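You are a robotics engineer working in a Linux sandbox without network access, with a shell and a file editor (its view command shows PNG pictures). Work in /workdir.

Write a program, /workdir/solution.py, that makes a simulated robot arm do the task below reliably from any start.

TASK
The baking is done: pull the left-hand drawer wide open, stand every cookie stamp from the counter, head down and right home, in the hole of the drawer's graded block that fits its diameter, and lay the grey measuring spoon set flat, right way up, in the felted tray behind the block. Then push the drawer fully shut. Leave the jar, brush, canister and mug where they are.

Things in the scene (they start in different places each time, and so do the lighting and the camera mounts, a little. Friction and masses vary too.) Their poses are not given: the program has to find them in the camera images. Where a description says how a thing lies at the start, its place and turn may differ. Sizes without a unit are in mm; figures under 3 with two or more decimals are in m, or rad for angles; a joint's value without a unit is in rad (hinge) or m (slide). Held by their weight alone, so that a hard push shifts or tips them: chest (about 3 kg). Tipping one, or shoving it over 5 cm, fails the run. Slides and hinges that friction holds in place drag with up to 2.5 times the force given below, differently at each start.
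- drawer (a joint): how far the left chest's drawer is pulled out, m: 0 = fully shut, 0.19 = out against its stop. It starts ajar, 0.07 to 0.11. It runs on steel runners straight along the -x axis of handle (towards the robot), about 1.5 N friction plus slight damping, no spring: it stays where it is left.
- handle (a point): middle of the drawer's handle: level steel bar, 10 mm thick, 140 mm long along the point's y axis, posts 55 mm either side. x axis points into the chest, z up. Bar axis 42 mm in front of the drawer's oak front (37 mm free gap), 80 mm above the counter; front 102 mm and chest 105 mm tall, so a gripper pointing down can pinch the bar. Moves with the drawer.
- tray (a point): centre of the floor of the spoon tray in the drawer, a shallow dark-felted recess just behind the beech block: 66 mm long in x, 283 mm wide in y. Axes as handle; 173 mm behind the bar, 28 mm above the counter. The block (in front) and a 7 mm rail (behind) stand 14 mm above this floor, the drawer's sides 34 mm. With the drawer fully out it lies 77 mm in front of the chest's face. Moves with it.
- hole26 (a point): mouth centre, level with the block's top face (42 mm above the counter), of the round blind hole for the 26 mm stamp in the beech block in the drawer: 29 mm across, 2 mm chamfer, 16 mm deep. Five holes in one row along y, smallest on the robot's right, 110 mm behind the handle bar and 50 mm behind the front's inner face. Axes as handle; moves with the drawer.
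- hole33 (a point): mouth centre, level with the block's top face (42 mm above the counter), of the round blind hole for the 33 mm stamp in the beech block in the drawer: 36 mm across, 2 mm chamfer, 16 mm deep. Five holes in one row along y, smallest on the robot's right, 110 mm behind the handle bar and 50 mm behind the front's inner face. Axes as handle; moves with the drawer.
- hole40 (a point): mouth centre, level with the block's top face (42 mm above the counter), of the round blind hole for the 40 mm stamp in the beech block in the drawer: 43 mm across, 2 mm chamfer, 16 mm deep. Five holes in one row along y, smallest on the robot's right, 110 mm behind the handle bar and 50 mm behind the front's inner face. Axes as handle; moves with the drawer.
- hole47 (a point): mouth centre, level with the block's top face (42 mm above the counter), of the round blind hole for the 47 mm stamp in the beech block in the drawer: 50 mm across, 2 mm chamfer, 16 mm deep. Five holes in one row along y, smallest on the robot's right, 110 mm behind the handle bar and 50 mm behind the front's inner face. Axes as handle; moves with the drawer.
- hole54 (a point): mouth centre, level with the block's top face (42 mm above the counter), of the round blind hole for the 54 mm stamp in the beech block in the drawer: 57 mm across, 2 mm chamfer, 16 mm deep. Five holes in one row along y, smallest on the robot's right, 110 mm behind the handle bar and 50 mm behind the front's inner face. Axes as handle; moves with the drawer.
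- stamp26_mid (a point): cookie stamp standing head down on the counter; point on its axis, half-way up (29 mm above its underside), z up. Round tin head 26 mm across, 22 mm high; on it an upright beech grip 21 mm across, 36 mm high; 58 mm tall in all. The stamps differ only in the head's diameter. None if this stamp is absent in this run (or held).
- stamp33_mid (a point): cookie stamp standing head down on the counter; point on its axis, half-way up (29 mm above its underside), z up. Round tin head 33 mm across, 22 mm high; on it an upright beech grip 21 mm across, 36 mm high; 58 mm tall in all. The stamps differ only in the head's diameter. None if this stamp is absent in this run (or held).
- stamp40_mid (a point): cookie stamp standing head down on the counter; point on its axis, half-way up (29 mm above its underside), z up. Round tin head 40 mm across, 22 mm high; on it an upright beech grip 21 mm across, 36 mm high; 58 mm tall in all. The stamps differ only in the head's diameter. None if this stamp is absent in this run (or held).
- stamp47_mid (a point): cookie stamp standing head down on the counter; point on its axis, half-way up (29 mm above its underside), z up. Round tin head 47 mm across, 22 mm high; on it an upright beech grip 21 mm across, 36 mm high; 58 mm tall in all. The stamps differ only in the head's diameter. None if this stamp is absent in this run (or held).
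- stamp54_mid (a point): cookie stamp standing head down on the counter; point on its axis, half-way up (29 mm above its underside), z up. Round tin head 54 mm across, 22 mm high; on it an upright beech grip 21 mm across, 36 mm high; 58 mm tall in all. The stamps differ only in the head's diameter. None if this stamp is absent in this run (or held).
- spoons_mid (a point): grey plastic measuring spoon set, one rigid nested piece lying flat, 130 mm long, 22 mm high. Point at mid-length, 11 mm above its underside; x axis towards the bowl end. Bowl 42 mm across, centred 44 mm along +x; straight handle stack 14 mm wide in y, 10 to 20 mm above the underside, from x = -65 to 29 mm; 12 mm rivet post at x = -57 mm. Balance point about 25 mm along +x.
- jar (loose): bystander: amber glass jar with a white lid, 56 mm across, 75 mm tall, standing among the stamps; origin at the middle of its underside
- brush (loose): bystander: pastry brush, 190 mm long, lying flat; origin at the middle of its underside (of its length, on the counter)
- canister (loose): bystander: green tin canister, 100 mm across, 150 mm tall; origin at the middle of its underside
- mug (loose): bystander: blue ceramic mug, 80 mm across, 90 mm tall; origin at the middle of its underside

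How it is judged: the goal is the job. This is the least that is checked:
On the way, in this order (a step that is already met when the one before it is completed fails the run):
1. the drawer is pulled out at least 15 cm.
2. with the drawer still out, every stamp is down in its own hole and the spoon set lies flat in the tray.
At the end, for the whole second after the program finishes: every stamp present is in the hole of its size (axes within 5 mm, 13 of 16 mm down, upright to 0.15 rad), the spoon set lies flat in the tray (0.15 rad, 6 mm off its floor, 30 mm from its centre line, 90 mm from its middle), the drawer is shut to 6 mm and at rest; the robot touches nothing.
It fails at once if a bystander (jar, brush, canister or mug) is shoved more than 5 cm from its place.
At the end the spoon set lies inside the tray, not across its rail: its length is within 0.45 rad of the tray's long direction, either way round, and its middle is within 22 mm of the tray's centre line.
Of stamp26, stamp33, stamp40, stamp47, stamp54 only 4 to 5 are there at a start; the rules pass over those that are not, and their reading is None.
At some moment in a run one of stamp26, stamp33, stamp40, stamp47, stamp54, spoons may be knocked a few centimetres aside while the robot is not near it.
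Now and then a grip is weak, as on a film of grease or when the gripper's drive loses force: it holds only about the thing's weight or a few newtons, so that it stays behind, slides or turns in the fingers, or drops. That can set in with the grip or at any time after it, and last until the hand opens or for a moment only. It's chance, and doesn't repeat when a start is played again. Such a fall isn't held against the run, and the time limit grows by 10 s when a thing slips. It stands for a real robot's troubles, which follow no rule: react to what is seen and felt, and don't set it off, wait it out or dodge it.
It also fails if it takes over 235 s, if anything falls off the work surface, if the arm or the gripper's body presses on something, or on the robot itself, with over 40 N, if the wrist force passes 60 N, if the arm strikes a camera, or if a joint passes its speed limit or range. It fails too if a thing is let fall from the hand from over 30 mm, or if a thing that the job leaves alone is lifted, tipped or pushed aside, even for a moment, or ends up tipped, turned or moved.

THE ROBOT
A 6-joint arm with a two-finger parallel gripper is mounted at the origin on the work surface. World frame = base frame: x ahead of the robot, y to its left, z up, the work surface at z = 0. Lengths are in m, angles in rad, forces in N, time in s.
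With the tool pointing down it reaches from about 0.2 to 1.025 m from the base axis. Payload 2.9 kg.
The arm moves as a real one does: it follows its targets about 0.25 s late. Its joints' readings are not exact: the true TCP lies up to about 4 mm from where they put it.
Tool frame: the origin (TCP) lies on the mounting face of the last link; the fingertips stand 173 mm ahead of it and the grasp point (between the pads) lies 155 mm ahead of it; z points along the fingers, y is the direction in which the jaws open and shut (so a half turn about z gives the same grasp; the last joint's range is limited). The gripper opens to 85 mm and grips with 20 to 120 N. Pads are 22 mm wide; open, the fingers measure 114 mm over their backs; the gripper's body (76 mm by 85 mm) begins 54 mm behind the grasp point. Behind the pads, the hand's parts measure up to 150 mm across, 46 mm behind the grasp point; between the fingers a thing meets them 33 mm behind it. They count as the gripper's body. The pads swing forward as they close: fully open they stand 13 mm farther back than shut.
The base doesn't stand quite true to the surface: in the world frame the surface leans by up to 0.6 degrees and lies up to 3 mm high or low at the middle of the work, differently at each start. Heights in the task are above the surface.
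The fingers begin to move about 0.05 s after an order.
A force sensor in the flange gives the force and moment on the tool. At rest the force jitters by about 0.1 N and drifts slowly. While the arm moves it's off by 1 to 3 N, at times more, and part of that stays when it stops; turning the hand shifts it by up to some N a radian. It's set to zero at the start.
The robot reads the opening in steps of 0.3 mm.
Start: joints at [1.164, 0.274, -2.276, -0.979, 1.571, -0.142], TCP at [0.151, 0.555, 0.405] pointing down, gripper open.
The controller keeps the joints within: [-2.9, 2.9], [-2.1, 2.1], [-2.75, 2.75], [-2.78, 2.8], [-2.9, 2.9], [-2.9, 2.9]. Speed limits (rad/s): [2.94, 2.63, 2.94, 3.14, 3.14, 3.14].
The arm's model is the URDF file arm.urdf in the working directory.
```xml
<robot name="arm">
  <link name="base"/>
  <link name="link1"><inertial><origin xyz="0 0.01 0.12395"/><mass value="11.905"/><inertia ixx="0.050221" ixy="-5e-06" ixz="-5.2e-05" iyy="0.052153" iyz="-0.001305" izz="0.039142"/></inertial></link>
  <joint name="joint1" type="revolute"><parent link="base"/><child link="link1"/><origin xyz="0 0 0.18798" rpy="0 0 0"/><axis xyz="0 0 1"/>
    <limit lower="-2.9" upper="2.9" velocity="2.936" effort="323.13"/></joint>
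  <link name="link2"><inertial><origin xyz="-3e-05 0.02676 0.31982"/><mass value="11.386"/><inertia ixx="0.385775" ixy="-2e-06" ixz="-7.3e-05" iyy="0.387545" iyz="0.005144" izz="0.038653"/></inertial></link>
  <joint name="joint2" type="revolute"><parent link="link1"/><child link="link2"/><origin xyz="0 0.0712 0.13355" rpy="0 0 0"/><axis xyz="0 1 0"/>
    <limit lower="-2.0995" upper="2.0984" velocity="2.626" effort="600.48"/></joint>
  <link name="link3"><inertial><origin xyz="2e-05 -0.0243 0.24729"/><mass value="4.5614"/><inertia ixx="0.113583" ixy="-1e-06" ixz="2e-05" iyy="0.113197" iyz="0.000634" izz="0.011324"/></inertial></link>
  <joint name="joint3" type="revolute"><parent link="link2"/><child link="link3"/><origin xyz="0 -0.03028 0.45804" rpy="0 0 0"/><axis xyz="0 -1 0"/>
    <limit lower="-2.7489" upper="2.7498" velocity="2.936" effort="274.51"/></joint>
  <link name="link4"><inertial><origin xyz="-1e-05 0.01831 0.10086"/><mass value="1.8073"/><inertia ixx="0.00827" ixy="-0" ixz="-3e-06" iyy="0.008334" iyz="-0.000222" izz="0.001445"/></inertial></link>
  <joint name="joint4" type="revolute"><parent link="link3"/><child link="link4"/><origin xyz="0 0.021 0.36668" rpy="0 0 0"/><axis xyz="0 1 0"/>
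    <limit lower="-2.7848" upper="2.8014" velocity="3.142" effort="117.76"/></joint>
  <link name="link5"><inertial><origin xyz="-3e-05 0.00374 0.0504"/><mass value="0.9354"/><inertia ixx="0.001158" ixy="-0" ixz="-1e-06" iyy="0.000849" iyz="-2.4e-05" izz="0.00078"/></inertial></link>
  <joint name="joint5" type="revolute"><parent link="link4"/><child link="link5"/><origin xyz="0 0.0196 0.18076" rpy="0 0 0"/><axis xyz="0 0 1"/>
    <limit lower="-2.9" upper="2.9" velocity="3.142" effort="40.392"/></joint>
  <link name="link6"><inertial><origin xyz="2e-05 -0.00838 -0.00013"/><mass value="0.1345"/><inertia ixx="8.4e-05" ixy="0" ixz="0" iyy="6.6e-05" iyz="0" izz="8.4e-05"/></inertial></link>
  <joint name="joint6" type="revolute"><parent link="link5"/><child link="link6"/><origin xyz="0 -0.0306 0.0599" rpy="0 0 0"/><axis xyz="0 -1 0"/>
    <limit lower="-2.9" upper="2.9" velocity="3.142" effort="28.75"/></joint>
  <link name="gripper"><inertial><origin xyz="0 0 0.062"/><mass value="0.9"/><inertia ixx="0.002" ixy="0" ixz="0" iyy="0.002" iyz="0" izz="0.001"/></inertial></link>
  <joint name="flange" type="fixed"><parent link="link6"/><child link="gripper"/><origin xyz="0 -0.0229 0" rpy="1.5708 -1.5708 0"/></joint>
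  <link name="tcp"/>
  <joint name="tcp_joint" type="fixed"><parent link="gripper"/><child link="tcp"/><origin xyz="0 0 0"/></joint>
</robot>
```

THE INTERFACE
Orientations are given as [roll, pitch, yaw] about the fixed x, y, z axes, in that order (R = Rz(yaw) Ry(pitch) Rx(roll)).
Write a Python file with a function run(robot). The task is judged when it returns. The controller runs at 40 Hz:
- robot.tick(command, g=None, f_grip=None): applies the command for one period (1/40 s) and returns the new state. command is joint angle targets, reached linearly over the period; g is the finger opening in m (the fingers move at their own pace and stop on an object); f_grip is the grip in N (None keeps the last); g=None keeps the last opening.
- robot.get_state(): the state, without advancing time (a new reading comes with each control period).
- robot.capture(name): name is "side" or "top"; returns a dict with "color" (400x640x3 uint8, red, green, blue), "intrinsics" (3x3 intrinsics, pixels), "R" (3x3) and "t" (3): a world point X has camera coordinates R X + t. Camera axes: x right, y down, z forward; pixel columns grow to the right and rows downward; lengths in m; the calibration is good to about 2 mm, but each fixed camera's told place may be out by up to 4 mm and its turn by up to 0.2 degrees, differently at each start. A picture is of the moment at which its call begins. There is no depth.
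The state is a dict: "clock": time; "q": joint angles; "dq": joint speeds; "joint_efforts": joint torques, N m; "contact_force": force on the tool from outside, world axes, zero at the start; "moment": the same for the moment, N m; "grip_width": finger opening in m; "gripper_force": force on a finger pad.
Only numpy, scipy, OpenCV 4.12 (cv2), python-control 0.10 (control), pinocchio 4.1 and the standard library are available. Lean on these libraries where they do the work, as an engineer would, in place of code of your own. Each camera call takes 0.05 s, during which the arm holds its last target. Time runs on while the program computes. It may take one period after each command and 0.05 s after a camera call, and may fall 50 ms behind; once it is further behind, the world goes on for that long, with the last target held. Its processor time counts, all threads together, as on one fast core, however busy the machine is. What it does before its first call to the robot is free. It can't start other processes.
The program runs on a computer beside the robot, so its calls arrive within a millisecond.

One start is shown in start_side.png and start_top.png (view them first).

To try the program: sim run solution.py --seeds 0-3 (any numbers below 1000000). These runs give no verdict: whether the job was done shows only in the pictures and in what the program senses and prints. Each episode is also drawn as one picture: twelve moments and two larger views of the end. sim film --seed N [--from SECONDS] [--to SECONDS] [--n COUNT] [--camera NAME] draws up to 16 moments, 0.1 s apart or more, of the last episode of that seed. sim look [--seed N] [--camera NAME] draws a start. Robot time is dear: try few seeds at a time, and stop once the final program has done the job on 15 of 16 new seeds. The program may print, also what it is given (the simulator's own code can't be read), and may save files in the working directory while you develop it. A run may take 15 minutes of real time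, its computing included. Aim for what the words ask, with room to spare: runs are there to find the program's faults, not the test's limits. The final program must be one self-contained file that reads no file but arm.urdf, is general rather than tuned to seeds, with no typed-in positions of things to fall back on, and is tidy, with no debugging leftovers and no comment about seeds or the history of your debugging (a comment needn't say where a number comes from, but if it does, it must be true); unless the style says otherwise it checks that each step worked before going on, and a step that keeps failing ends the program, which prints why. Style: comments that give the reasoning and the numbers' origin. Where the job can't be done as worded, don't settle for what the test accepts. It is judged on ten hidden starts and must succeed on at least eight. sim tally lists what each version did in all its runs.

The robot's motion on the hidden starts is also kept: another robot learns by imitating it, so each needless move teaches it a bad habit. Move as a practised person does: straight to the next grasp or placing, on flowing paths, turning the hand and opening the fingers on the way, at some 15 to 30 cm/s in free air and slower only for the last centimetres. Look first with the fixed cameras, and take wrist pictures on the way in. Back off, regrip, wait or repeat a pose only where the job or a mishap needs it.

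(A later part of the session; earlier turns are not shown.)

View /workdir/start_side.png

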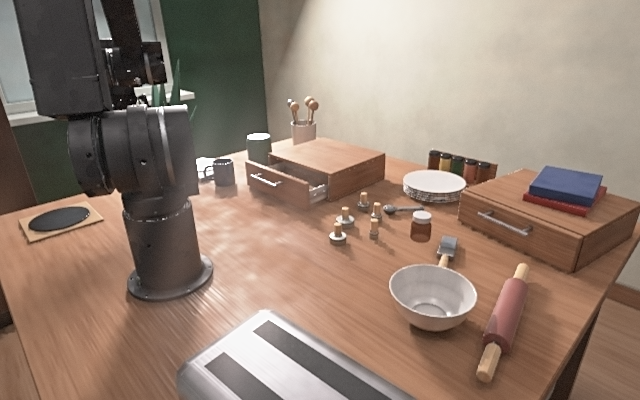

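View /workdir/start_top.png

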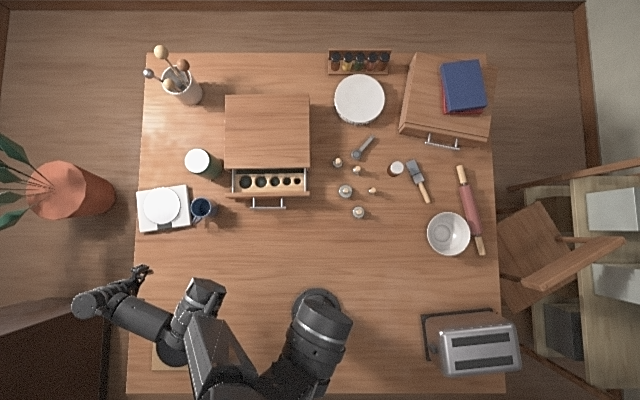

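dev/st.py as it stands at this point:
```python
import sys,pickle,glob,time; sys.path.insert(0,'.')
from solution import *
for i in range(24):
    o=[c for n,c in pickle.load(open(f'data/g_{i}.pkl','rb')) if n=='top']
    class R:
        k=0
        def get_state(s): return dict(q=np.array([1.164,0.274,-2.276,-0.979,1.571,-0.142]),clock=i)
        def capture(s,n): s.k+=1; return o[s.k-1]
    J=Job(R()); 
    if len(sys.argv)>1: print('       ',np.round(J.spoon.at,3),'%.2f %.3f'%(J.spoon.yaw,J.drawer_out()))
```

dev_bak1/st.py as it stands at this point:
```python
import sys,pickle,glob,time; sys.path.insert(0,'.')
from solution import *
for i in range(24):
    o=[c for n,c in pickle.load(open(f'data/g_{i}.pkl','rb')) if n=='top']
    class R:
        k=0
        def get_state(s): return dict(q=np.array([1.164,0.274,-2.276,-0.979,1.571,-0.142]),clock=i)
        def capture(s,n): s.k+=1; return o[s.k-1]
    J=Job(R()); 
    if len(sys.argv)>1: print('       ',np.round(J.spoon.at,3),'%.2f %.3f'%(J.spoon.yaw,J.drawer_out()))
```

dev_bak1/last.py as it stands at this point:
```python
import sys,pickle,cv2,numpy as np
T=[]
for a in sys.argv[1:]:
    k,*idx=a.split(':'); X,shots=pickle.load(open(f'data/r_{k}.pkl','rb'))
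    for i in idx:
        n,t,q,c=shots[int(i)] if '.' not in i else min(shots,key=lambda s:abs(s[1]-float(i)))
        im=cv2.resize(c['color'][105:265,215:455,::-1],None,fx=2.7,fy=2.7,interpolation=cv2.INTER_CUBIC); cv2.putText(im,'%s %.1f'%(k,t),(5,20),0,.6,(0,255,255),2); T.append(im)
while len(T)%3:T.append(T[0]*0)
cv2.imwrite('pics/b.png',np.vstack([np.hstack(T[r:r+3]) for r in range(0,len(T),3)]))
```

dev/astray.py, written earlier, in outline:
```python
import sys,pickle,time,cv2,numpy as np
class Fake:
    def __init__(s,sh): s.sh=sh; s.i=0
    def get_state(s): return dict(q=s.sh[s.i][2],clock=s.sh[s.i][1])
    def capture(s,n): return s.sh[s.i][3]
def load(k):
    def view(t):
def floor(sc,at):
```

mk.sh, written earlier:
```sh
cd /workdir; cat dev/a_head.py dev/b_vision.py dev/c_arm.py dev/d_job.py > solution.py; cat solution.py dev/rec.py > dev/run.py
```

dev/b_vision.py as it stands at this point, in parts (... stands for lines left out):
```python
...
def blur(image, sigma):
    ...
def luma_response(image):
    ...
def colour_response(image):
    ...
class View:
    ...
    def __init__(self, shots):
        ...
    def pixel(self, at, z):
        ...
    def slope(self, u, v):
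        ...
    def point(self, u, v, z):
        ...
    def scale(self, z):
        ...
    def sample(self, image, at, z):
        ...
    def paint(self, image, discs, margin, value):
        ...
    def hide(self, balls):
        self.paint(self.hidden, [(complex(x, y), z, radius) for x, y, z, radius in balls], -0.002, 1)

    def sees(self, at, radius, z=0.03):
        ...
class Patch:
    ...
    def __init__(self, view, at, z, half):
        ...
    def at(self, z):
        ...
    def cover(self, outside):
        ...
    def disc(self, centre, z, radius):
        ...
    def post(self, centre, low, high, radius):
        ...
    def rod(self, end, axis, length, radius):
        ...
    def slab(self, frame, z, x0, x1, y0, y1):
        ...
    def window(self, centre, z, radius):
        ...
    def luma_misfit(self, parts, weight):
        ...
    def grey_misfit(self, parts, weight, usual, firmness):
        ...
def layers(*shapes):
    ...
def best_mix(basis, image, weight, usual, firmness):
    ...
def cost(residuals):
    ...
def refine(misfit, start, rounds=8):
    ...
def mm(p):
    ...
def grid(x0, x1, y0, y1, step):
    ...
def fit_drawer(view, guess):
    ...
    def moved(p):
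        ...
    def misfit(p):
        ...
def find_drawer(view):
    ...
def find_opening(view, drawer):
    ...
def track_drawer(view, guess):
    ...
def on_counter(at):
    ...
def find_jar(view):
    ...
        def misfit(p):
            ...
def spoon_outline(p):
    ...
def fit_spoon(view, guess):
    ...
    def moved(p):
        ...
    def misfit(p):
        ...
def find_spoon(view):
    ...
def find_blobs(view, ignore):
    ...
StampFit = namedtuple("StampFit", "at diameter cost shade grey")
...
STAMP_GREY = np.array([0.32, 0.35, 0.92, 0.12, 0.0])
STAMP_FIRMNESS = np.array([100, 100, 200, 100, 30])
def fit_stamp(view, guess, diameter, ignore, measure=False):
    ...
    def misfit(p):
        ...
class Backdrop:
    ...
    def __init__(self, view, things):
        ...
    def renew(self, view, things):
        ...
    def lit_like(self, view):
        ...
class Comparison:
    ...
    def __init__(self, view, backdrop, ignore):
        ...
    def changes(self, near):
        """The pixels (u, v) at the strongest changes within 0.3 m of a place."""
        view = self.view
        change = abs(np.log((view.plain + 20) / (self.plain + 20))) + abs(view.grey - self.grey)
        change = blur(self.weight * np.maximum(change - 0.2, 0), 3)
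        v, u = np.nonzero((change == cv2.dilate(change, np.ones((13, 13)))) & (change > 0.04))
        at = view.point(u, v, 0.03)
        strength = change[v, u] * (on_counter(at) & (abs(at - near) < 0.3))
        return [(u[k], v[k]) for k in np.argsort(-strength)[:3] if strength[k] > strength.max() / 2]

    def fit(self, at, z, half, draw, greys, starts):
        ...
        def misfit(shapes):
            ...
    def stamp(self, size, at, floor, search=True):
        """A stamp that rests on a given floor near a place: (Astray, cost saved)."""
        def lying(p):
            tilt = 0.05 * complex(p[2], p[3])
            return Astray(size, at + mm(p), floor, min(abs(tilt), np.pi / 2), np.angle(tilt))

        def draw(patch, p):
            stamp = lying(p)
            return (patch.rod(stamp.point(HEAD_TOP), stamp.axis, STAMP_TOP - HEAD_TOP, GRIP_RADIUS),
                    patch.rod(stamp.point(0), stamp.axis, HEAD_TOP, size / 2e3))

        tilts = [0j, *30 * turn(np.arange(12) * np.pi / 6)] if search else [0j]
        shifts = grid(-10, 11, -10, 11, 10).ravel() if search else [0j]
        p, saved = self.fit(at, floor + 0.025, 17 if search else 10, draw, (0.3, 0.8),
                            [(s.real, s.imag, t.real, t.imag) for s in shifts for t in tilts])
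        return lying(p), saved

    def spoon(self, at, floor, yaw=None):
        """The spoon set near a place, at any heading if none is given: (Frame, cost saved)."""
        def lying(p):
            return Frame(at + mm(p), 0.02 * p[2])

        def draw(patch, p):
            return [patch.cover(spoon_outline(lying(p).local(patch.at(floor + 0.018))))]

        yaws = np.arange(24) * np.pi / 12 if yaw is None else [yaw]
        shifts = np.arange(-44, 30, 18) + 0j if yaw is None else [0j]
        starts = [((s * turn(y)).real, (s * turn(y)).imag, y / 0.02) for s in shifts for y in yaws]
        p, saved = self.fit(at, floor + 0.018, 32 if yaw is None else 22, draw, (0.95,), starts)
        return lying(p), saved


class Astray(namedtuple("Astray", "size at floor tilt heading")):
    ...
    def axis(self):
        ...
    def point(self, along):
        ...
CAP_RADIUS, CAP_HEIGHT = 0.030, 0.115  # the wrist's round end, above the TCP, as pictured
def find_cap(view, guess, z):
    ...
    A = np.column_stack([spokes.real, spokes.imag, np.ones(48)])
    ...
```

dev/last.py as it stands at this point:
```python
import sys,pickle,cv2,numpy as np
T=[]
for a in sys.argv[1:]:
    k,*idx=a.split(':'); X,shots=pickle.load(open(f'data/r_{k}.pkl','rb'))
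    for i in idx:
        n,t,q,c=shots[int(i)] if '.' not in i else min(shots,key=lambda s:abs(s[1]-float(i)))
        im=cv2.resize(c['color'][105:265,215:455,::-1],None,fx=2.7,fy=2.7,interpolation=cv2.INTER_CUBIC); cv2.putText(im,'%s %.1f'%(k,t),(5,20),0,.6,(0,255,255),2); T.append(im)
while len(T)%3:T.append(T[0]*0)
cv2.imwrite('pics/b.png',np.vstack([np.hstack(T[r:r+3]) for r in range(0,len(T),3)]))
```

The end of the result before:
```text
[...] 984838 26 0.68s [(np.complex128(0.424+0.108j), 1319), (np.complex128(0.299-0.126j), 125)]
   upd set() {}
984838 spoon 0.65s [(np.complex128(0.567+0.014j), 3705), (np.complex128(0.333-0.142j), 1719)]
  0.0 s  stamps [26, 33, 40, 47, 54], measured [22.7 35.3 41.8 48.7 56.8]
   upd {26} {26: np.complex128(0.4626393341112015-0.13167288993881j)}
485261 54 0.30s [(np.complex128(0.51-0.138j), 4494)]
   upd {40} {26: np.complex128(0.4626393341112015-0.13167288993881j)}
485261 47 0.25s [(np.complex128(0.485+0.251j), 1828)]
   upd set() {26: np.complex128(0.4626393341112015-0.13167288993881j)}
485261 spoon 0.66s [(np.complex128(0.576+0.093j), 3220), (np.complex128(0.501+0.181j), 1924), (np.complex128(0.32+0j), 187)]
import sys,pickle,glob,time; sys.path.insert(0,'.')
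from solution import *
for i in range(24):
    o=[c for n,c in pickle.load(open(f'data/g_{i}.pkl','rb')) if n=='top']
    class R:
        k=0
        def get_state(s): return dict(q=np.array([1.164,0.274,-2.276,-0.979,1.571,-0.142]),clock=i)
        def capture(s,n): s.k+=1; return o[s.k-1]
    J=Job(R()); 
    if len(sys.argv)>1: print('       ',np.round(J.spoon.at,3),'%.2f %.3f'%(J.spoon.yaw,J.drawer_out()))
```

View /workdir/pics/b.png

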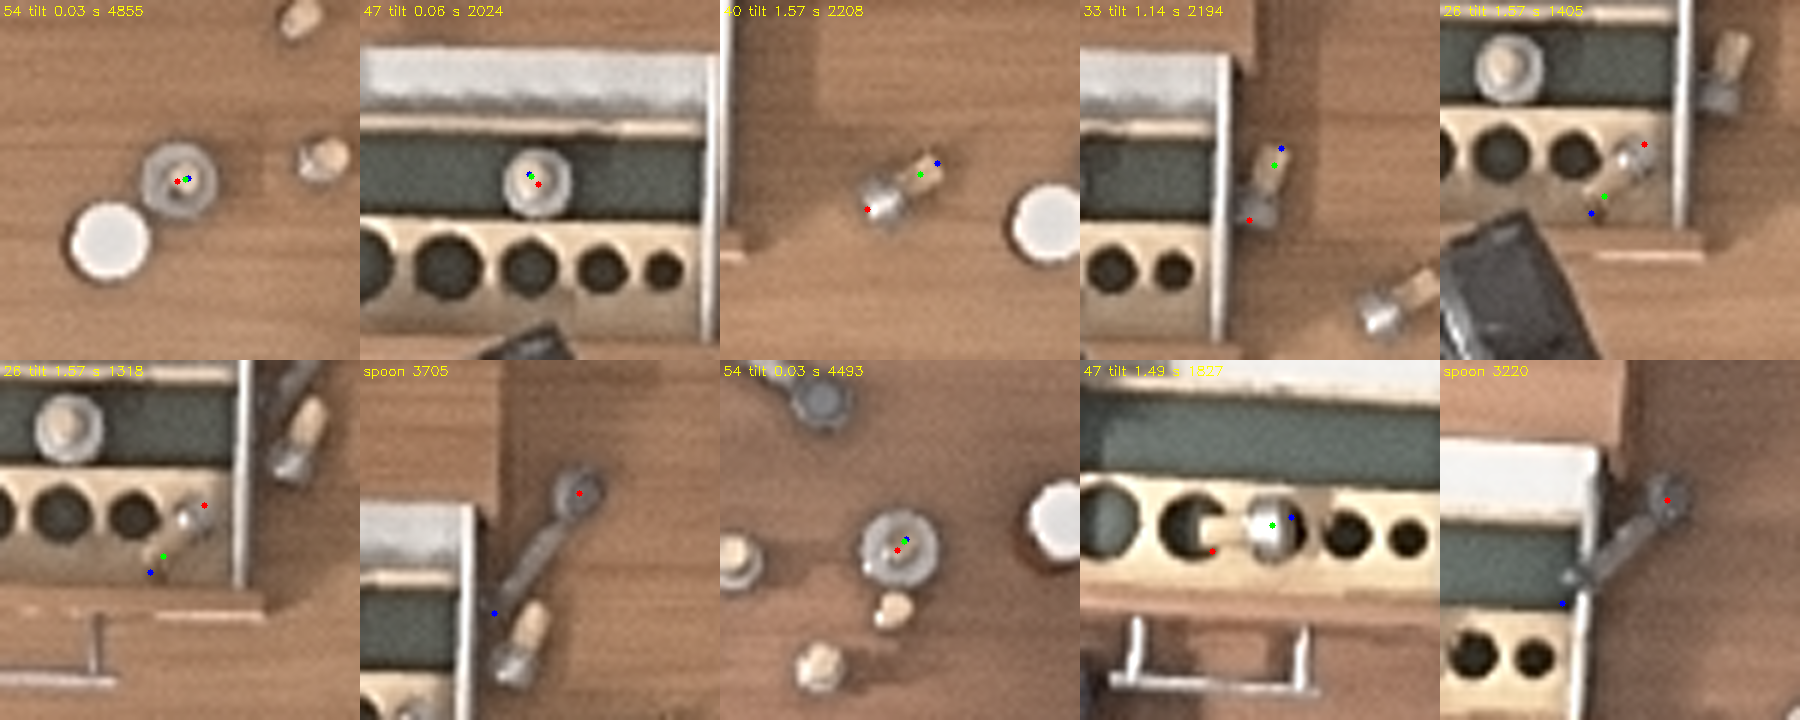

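```bash
cd /workdir && python3 - <<'EOF'
p='dev/b_vision.py'; s=open(p).read()
a=s.index("        tilts = [0j, *30"); b=s.index("        return lying(p), saved",a)
s=s[:a]+'''        starts = [(0j, 0j)]
        if search:  # the change that was noticed may be its head or its grip
            starts += [(shift, 0j) for shift in 9 * turn(np.arange(6))]
            starts += [(shift * way, 30 * way) for way in turn(np.arange(12) * np.pi / 6)
                       for shift in grid(-16, 18, -4, 5, 8).ravel()]
        p, saved = self.fit(at, floor + 0.025, 17 if search else 10, draw, (0.3, 0.8),
                            [(s.real, s.imag, t.real, t.imag) for s, t in starts])
'''+s[b:]
s=s.replace("(on_counter(at) & (abs(at - near) < 0.3))","(on_counter(at) & (abs(at) > 0.36) & (abs(at - near) < 0.3))")
s=s.replace("in balls], -0.002, 1)","in balls], 0, 1)")
open(p,'w').write(s)
EOF
sh dev/mk.sh; OMP_NUM_THREADS=1 python3 dev/astray.py | grep -v upd; sed -i '$d' dev/st.py; OMP_NUM_THREADS=1 python3 dev/st.py
```

```bash
cd /workdir && sim run dev/run.py --seeds 7,21
```

```text
  0.0 s  stamps [26, 33, 40, 47, 54], measured [26.1 34.  39.5 47.3 54.6]
984838 54 0.34s [(np.complex128(0.441-0.211j), 4836)]
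984838 47 0.29s [(np.complex128(0.5+0.185j), 2025)]
984838 40 0.27s [(np.complex128(0.423-0.06j), 2391)]
984838 33 0.39s [(np.complex128(0.503+0.037j), 2197)]
984838 26 0.32s [(np.complex128(0.422+0.104j), 1466)]
984838 26 0.34s [(np.complex128(0.421+0.102j), 1359)]
984838 spoon 0.32s [(np.complex128(0.567+0.014j), 3712)]
  0.0 s  stamps [26, 33, 40, 47, 54], measured [22.7 35.3 41.8 48.7 56.8]
485261 54 0.32s [(np.complex128(0.51-0.138j), 4561)]
485261 47 0.36s [(np.complex128(0.485+0.251j), 1827)]
485261 spoon 0.50s [(np.complex128(0.576+0.093j), 3220), (np.complex128(0.501+0.181j), 1929)]
  0.0 s  stamps [26, 33, 40, 47, 54], measured [21.5 34.6 41.1 48.  53.8]
  1.0 s  stamps [26, 33, 40, 47, 54], measured [25.8 33.8 40.4 48.7 54.7]
  2.0 s  stamps [26, 33, 47, 54], measured [23.  33.5 47.7 54.8]
  3.0 s  stamps [26, 40, 47, 54], measured [22.7 41.  46.9 55.2]
  4.0 s  stamps [33, 40, 47, 54], measured [31.  42.  48.7 54.9]
  5.0 s  stamps [26, 33, 47, 54], measured [23.5 33.8 48.7 56.6]
  6.0 s  stamps [26, 33, 40, 47, 54], measured [26.  33.9 39.5 47.2 54.7]
  7.0 s  stamps [26, 33, 40, 47, 54], measured [22.9 35.3 41.8 48.7 56.8]
  8.0 s  stamps [33, 40, 47, 54], measured [32.5 42.3 48.1 55.1]
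  9.0 s  stamps [26, 33, 40, 54], measured [24.3 32.5 40.1 54.8]
 10.0 s  stamps [26, 33, 40, 54], measured [22.9 32.6 41.5 55. ]
 11.0 s  stamps [26, 33, 47, 54], measured [26.9 31.7 47.1 54.3]
 12.0 s  stamps [26, 33, 40, 47, 54], measured [25.4 33.6 41.3 48.3 55.4]
 13.0 s  stamps [26, 33, 40, 54], measured [25.3 34.5 40.7 53.9]
 14.0 s  stamps [26, 40, 47, 54], measured [25.8 41.4 49.9 56. ]
 15.0 s  stamps [26, 33, 40, 47], measured [24.8 32.  40.3 46.7]
 16.0 s  stamps [26, 40, 47, 54], measured [26.7 42.7 48.4 54.8]
 17.0 s  stamps [26, 40, 47, 54], measured [22.4 41.7 49.  54.9]
 18.0 s  stamps [26, 33, 40, 54], measured [25.6 34.6 41.5 55.1]
 19.0 s  stamps [26, 33, 40, 47], measured [24.8 33.8 41.1 49.2]
 20.0 s  stamps [33, 40, 47, 54], measured [34.7 41.2 48.2 54.7]
 21.0 s  stamps [26, 40, 47, 54], measured [29.3 38.  44.4 54. ]
 22.0 s  stamps [26, 33, 40, 54], measured [26.9 32.6 42.4 55.9]
 23.0 s  stamps [26, 40, 47, 54], measured [24.9 40.2 48.7 55.5]
```

```text
seed 7: ran (87.36 s, 1.53 s of it while the program computed)
  peaks (forces smoothed over 0.04 s; joint_speed as a share of its limit): {'wrist_N': 14.26, 'joint_speed': 0.52}
  printed:
      0.0 s  stamps [26, 33, 40, 47, 54], measured [22.9 35.3 41.8 48.7 56.9]
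      4.5 s  handle drawn out to 187 mm
     13.2 s  54 mm stamp seated, -2.1-0.0j 5.2 pressed 20 [-0.81 -0.81  0.    0.04  0.39]
     21.8 s  47 mm stamp seated, 0.3+0.1j 0.9 pressed 0 [-0.81 -0.81  0.    0.04  0.  ]
     27.5 s  40 mm stamp seated, -1.2-2.2j -0.1 pressed 10 [-0.81 -0.81  0.    0.04  0.  ]
     33.4 s    blocked 12.7 first 15.6 at -2.0-0.5j towards -12.3-6.4j next -4.0-2.0j
     34.9 s  33 mm stamp seated, -4.3-2.0j -0.1 pressed 28 [ 0.5   0.5  -0.06  0.04  1.2 ]
     40.5 s  26 mm stamp seated, -1.3+0.7j -0.1 pressed 0 [0.24 0.5  0.   0.04 0.8 ]
     45.8 s  spoon touch -0.1
     46.0 s  spoon set laid in the tray
       unseen 54
       unseen 47
       check 40 (4.7+6.4j) 968 False 0.5
       check 33 (6.2+4.4j) 758 False 0.45
       check 26 (5.2+3.6j) 124 False 0.12
       check spoon set (0.4+2.3j) 1292 True 0
     48.0 s  shut: off 179.9
     50.3 s  found Astray(size=40, at=np.complex128(0.4962352145359387+0.15555728609682945j), floor=0.042, tilt=1.5707963267948966, heading=np.float64(1.5226263863169531))
     56.4 s  found Astray(size=40, at=np.complex128(0.49689356645331617+0.1530530449375648j), floor=0.042, tilt=1.5707963267948966, heading=np.float64(1.144943676268823))
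     62.2 s  found Astray(size=40, at=np.complex128(0.4897139618914423+0.23692591766141324j), floor=0.042, tilt=1.352001200031991, heading=np.float64(-0.4487070405088888))
     70.5 s  found Astray(size=40, at=np.complex128(0.4843885902909128+0.18264929740675814j), floor=0.042, tilt=1.5655136364665543, heading=np.float64(-1.0856335218596187))
     76.1 s  found Astray(size=40, at=np.complex128(0.4776333280707821+0.24513859939379687j), floor=0.042, tilt=0.9492841793276974, heading=np.float64(-0.13179043604984844))
     79.9 s  the grip has gone weak
     83.4 s  found Astray(size=40, at=np.complex128(0.4017015410158614+0.32268589951895327j), floor=0, tilt=1.5707963267948966, heading=np.float64(-1.5513822547810323))
    Stopped: 6 tries were not enough to recover the 40 mm stamp
    rec 485261
seed 21: ran (88.49 s, 1.92 s of it while the program computed)
  peaks (forces smoothed over 0.04 s; joint_speed as a share of its limit): {'wrist_N': 38.84, 'joint_speed': 0.47}
  printed:
      0.0 s  stamps [26, 40, 47, 54], measured [29.3 38.  44.4 54. ]
      4.8 s  handle drawn out to 187 mm
     13.3 s  54 mm stamp seated, -3.7-0.3j -5.4 pressed 18 [-0.05  0.48 -0.06  0.04  0.83]
     15.8 s  moved: 47 mm stamp
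     18.1 s  found Astray(size=47, at=np.complex128(0.5516724936872418-0.43064352592880434j), floor=0, tilt=0.02012259053759928, heading=np.float64(-3.103791429597859))
     18.1 s  moved: 40 mm stamp
     18.1 s  found Astray(size=40, at=np.complex128(0.4468201010566624-0.43156255375514246j), floor=0, tilt=0.060430139216840595, heading=np.float64(1.9716017214629764))
     18.1 s  moved: 40 mm stamp
     18.1 s  found Astray(size=40, at=np.complex128(0.44703459788947286-0.43189694263285233j), floor=0, tilt=0.047360152119806896, heading=np.float64(1.9876400400797423))
     18.1 s  moved: 40 mm stamp
     18.1 s  found Astray(size=40, at=np.complex128(0.4471609146169711-0.43144030062685335j), floor=0, tilt=0.060391873668579385, heading=np.float64(1.967514931052173))
     18.1 s  moved: 40 mm stamp
     18.1 s  found Astray(size=40, at=np.complex128(0.4471057792617996-0.43167006726494317j), floor=0, tilt=0.05563782632002774, heading=np.float64(2.0394867412066873))
     26.4 s  47 mm stamp seated, 1.3-0.5j 2.0 pressed 3 [-0.89 -0.89  0.    0.04  0.13]
     34.5 s  40 mm stamp seated, 1.7+0.8j 0.0 pressed 10 [-0.89 -0.89  0.    0.04  0.  ]
     39.9 s    blocked 12.5 first 15.6 at -0.2+1.3j towards -12.5+3.6j next -3.0+1.0j
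     41.5 s    blocked 12.3 first 15.6 at -2.4+3.1j towards -3.1+10.0j next -3.5+5.5j
     43.1 s    blocked 13.5 first 15.6 at -5.5+7.8j towards -4.8-0.2j next -7.5+4.5j
     44.8 s    blocked 13.2 first 15.6 at -5.9+3.4j towards -1.4+2.7j next -9.0+7.5j
     46.4 s    blocked 14.5 first 15.6 at -4.5+8.4j towards 10.1+7.6j next -7.5+12.0j
     47.1 s  the 26 mm stamp does not go in
     51.8 s  found Astray(size=33, at=np.complex128(0.5444043873386729-0.07130801316068226j), floor=0, tilt=0.031957690402485014, heading=np.float64(-0.6411651721132965))
     57.3 s  33 mm stamp seated, -2.3-2.5j 4.6 pressed 19 [-0.89 -0.89  0.    0.04  0.26]
     63.6 s  spoon touch -0.1
     63.7 s  spoon set laid in the tray
       check 54 (2+1.3j) 2149 True 0.08
       unseen 47
       check 40 (7+3.4j) 810 False 0.29
       check 33 (6+1.4j) 798 False 0.16
       check spoon set (1.5-0.2j) 1571 True 0
     65.8 s  shut: off 182.0
     68.0 s  found Astray(size=40, at=np.complex128(0.5735432267770783+0.14868543472360415j), floor=0.042, tilt=0.27585595850940214, heading=np.float64(0.2854596828492704))
     76.2 s  found Astray(size=40, at=np.complex128(0.5654232406463651-0.07090336564852925j), floor=0, tilt=0.06486766393638546, heading=np.float64(-0.31559699216886683))
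     79.0 s  found Astray(size=33, at=np.complex128(0.5719021789534078+0.09904667361035528j), floor=0.042, tilt=0.22990272267924505, heading=np.float64(0.04504969170297945))
     86.9 s  found Astray(size=33, at=np.complex128(0.5870475712037232-0.1695646660477157j), floor=0, tilt=0.055385705638295556, heading=np.float64(2.1607476989250953))
     86.9 s  moved: 40 mm stamp
    Stopped: 6 tries were not enough to recover the 40 mm stamp
    rec 851361
seed 7 drawn, picture: /workdir/pics/film_39_7.png
seed 21 drawn, picture: /workdir/pics/film_39_21.png
2 run
```

```bash
cd /workdir && python3 dev/last.py 485261:5:9.9:21.8:40.5:47.9:50.2 851361:5:15.8:18.1:63.7:65.8:68.0; cat dev/pl.py; python3 dev/pl.py 485261 0 50
```

View /workdir/pics/b.png

View /workdir/pics/a.png

```text
import pickle,numpy as np,sys
import matplotlib; matplotlib.use('Agg'); import matplotlib.pyplot as plt
X,shots=pickle.load(open(f'/workdir/data/r_{sys.argv[1]}.pkl','rb'))
if len(sys.argv)>2: X=X[(X[:,0]>float(sys.argv[2]))&(X[:,0]<float(sys.argv[3]))]
t=X[:,0]
f,a=plt.subplots(6,1,figsize=(20,15),sharex=True)
a[0].plot(t,X[:,7:10]);a[0].plot(t,X[:,4]/10,'k');a[1].plot(t,np.array([X[:,7+k]-np.interp(t-.1,t,X[:,1+k]) for k in range(3)]).T*1e3);a[1].set_ylim(-6,6)
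a[2].plot(t[1:],np.linalg.norm(np.diff(X[:,7:10],axis=0),axis=1)/np.diff(t));a[3].plot(t,X[:,10:13]);a[4].plot(t,X[:,[16,18]]*1e3);a[4].plot(t,X[:,17]);a[5].plot(t,X[:,9]*1e3)
for s in shots:
    if t[0]<s[1]<t[-1]: a[2].axvline(s[1],c='r',lw=.5)
for x in a:x.grid()
plt.tight_layout();plt.savefig('/workdir/pics/a.png',dpi=90)
```

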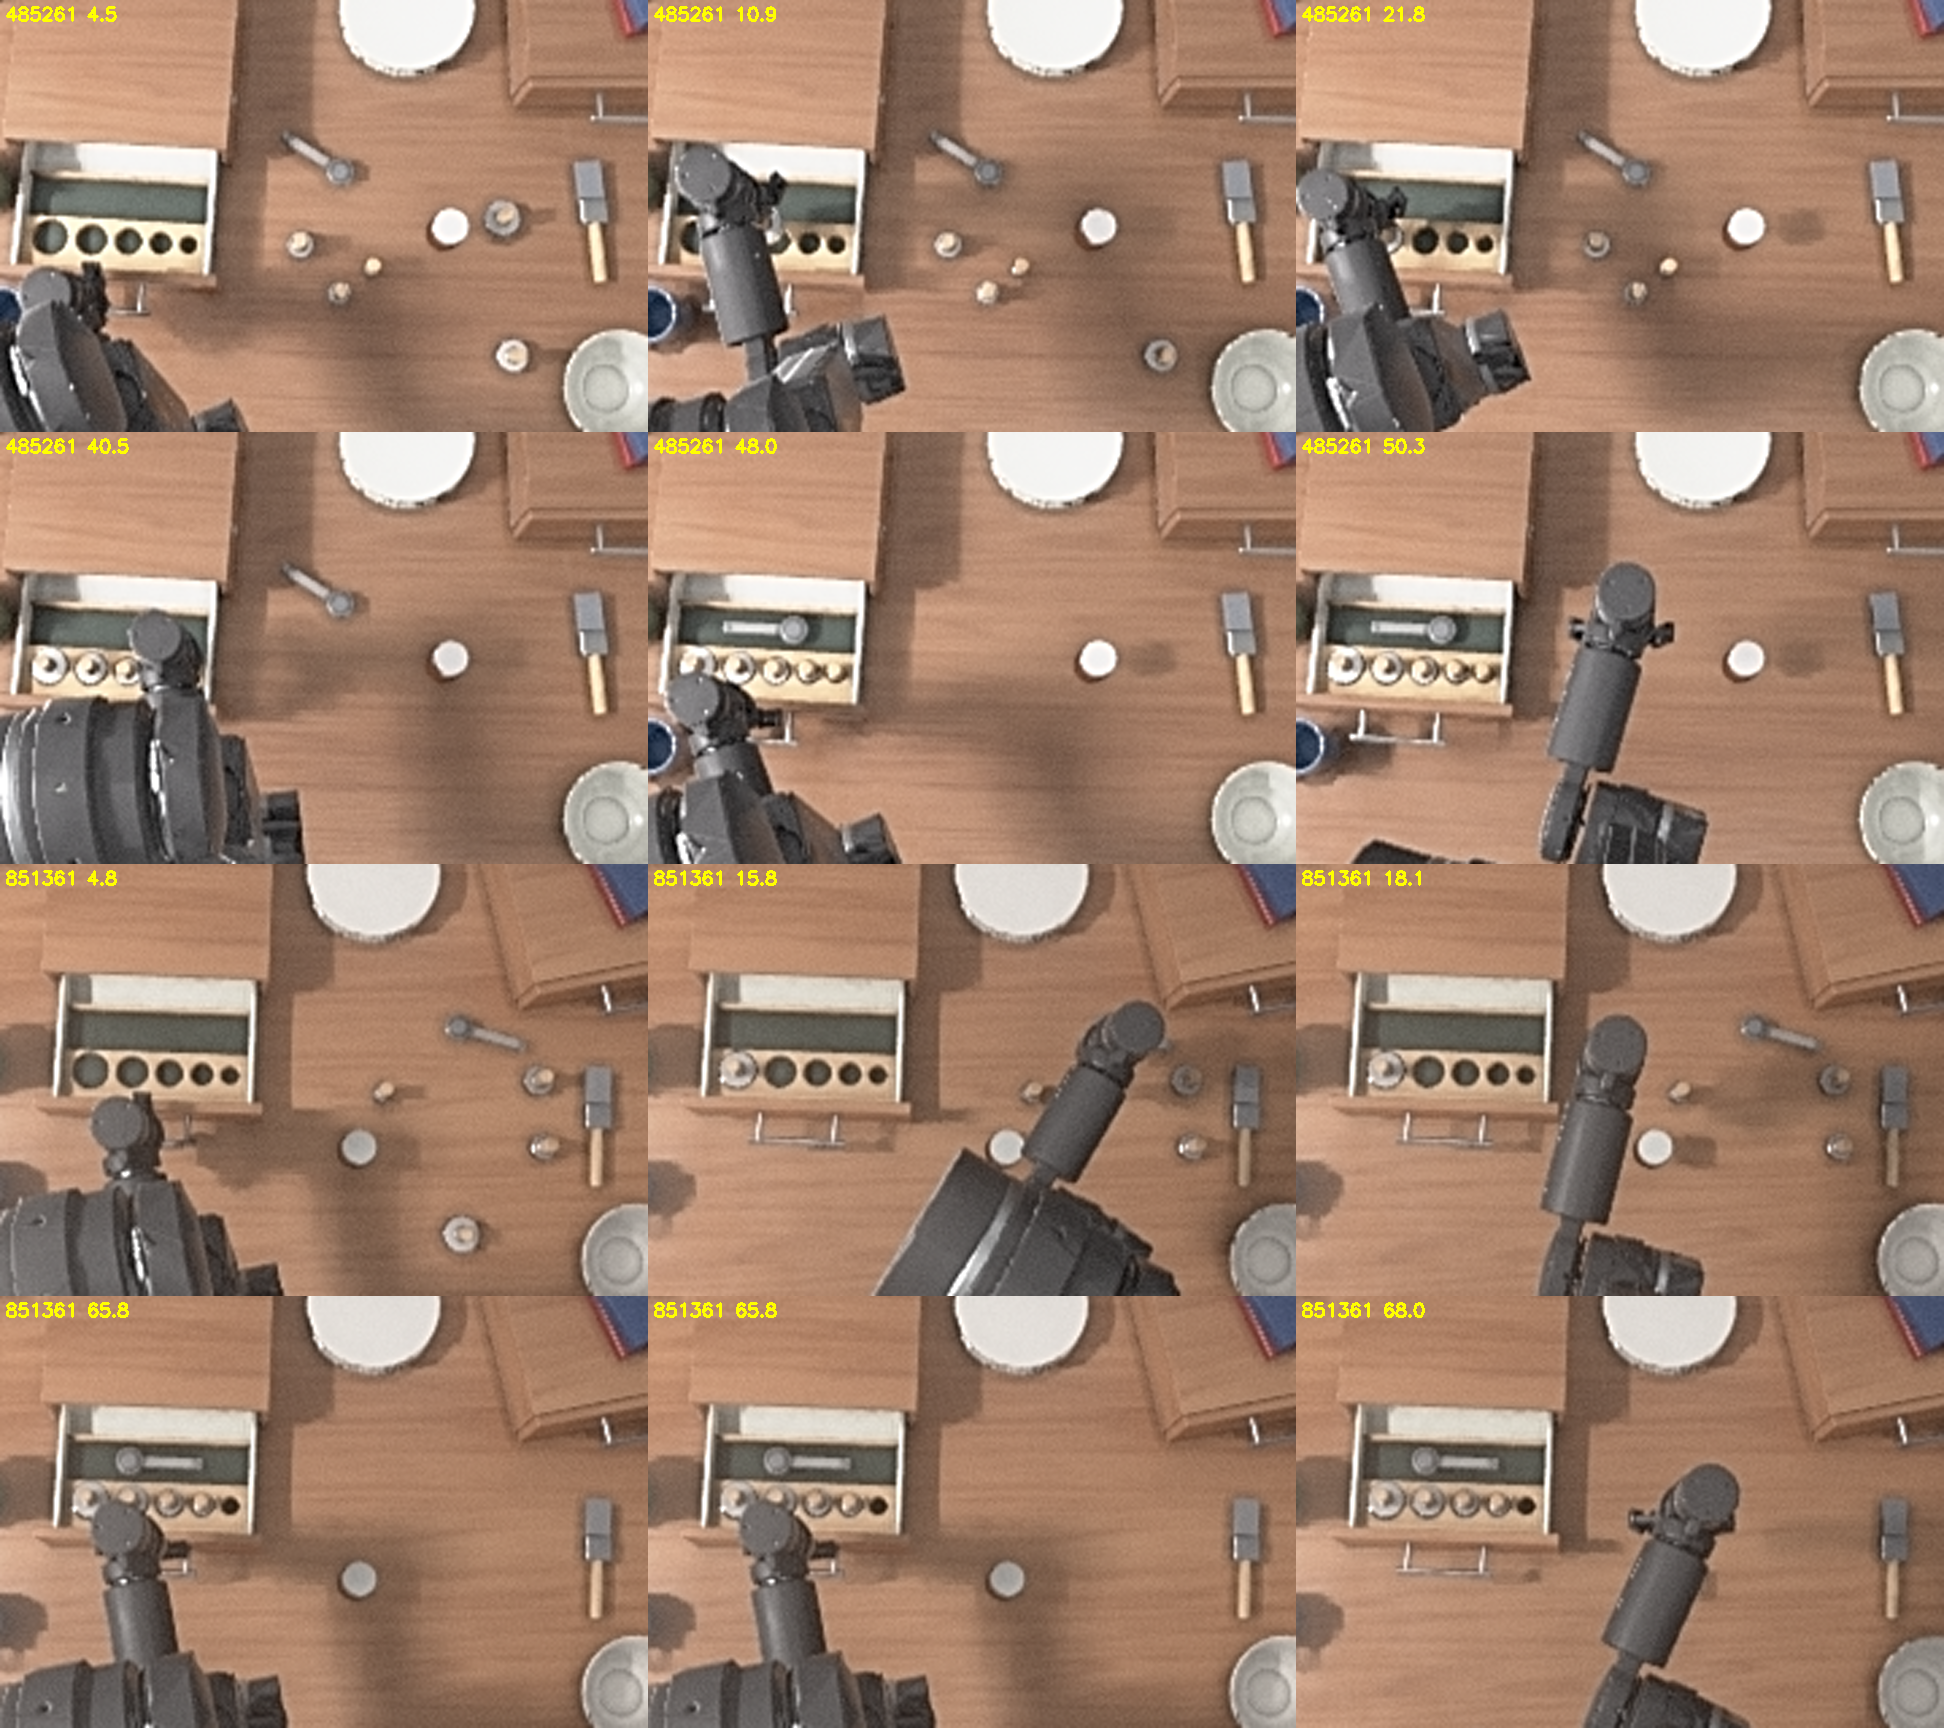

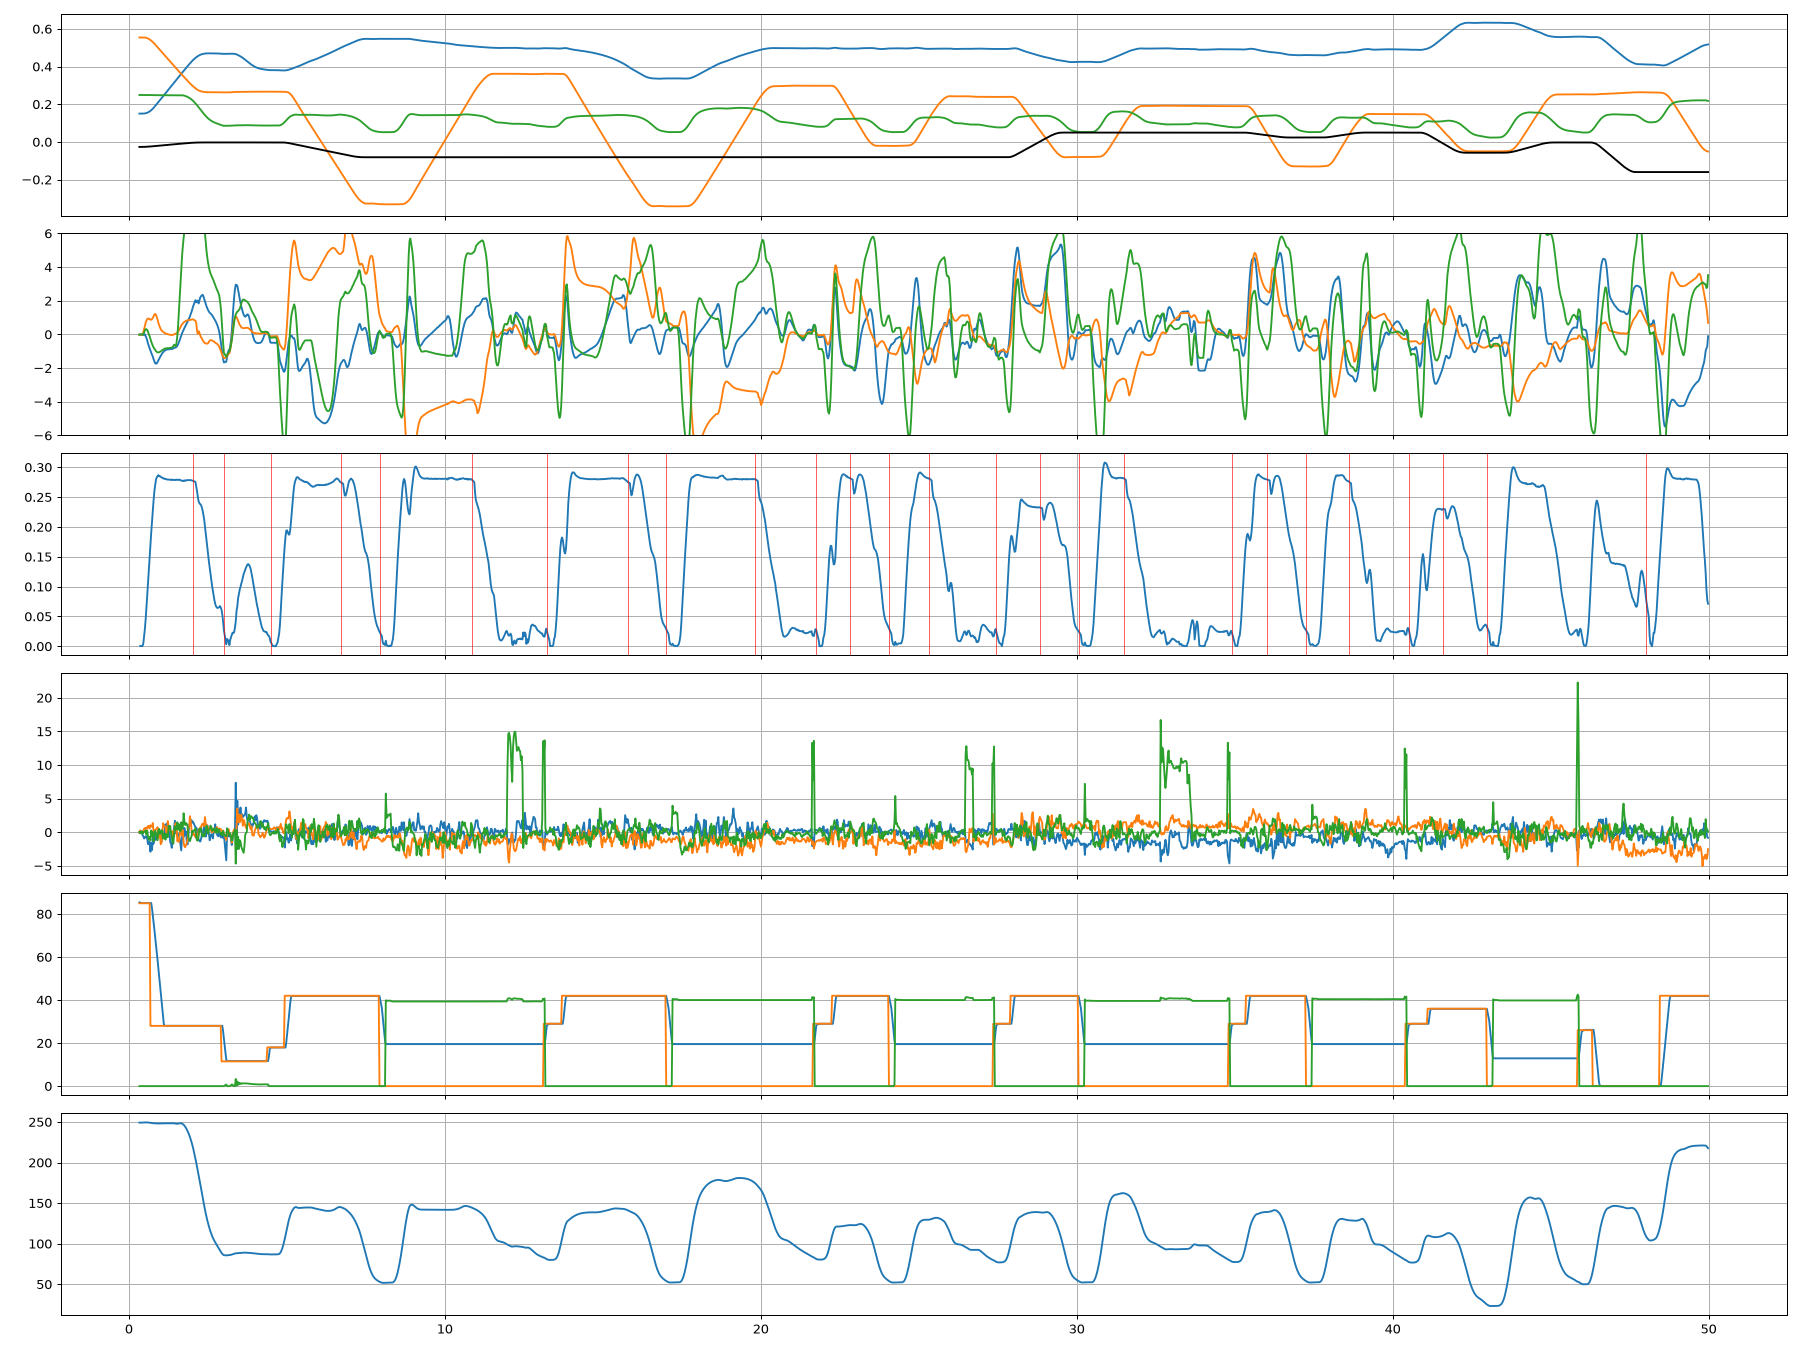

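```bash
cd /workdir && cat > dev/t8.py <<'EOF'
from astray import *
import glob
P=[];G=[];S=[];E=[]
for k,tmax in ((485261,48.5),(851361,47),(545472,60),(654885,60),(805755,12),(571364,60),(984838,9)):
    X,sh=pickle.load(open(f'data/r_{k}.pkl','rb'))
    J,view=load(k); sc=J.scene; first=dict(sc.standing)
    sc.drawer=Frame(sc.shut.world(-.186),sc.shut.yaw)
    # times at which the hand closed on each stamp, and let go
    held=(X[:,17]>20)&(X[:,16]>.017)&(X[:,16]<.022); pick={};rel={}
    for i in np.nonzero(held[1:]&~held[:-1])[0]:
        s=min(first,key=lambda s:abs(first[s]-complex(*X[i,7:9]))); pick.setdefault(s,X[i,0])
        j=i+1+np.argmin(held[i+1:]); rel.setdefault(s,X[j,0])
    for i in range(5,len(sh)):
        t=sh[i][1]
        if t>tmax or sh[i][0]!='top': continue
        v=view(i); sc.drawer=track_drawer(v,sc.drawer) or sc.drawer
        sc.standing={s:a for s,a in first.items() if pick.get(s,99)>t}
        for s,a in first.items():
            if v.sees(a,.032):
                f=sc.refit(v,s,a); (P if s in sc.standing else G).append((k,t,s,abs(f.at-a)*1e3,f.cost,f.shade[0]/f.shade[-1],f.grey[0],f.grey[2],f.grey[-1]))
            h=sc.hole(s)
            if v.sees(h,.012,.084):
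                ring=h+.003*turn(np.arange(6))
                felt=np.median(v.sample(v.plain,sc.drawer.world(TRAY_X+np.array([-.027,.027])[:,None]+1j*(HOLE_Y[s]+np.linspace(-.01,.01,3))),TRAY_FLOOR))
                (S if rel.get(s,99)<t else E).append((k,t,s,v.sample(v.plain,ring,.084).mean(),v.sample(v.grey,ring,.084).mean(),felt,np.median(v.sample(v.plain,sc.drawer.world(.026+1j*np.linspace(-.13,.06,12)),BLOCK_TOP))))
import matplotlib; matplotlib.use('Agg'); import matplotlib.pyplot as plt
P,G,S,E=map(np.array,(P,G,S,E)); f,a=plt.subplots(2,3,figsize=(18,11)); a=a.ravel()
for D,c in ((P,'g'),(G,'r')):
    a[0].plot(D[:,5],D[:,6],c+'.'); a[1].plot(D[:,7],D[:,6],c+'.'); a[2].plot(D[:,4],D[:,3],c+'.')
for D,c in ((S,'g'),(E,'r')):
    a[3].plot(D[:,3],D[:,4],c+'.'); a[4].plot(D[:,3]/D[:,6],D[:,4],c+'.'); a[5].plot(D[:,2],D[:,3]/D[:,6],c+'.')
for x,n in zip(a,('shade ratio / grey0','grey2 / grey0','cost / shift','luma/grey','luma:block / grey','size / ratio')): x.set_title(n); x.grid()
plt.tight_layout(); plt.savefig('pics/a.png',dpi=80)
np.set_printoptions(suppress=True,precision=2,linewidth=150); print(P[(P[:,6]<.15)|(P[:,3]>3.5)])
EOF
OMP_NUM_THREADS=1 python3 dev/t8.py
```

View /workdir/pics/a.png

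```text
  0.0 s  stamps [26, 33, 40, 47, 54], measured [22.7 35.3 41.8 48.7 56.8]
  0.0 s  stamps [26, 40, 47, 54], measured [29.3 38.2 44.6 54. ]
  0.0 s  stamps [26, 40, 47, 54], measured [22.5 41.1 46.9 55.1]
  0.0 s  stamps [26, 33, 40, 47, 54], measured [21.6 34.5 41.  47.9 53.9]
  0.0 s  stamps [33, 40, 47, 54], measured [31.1 42.1 48.7 54.8]
  0.0 s  stamps [26, 33, 47, 54], measured [23.3 34.  48.8 56.6]
  0.0 s  stamps [26, 33, 40, 47, 54], measured [26.1 34.  39.5 47.3 54.6]
[[485261.       10.86     47.        0.41    637.33      1.63      0.12      0.93      0.02]
 [485261.       13.23     47.        0.13    626.83      1.58      0.12      0.96      0.02]
 [485261.       28.83     26.        0.26    438.        1.51      0.15      0.91     -0.03]
 [545472.       26.71     26.        1.34    521.11      1.44      0.11      0.9      -0.01]
 [545472.       28.18     26.        1.71    637.84      1.21      0.15      0.91     -0.01]
 [654885.       11.07     26.        4.      795.36      1.5       0.27      0.92     -0.01]]
```

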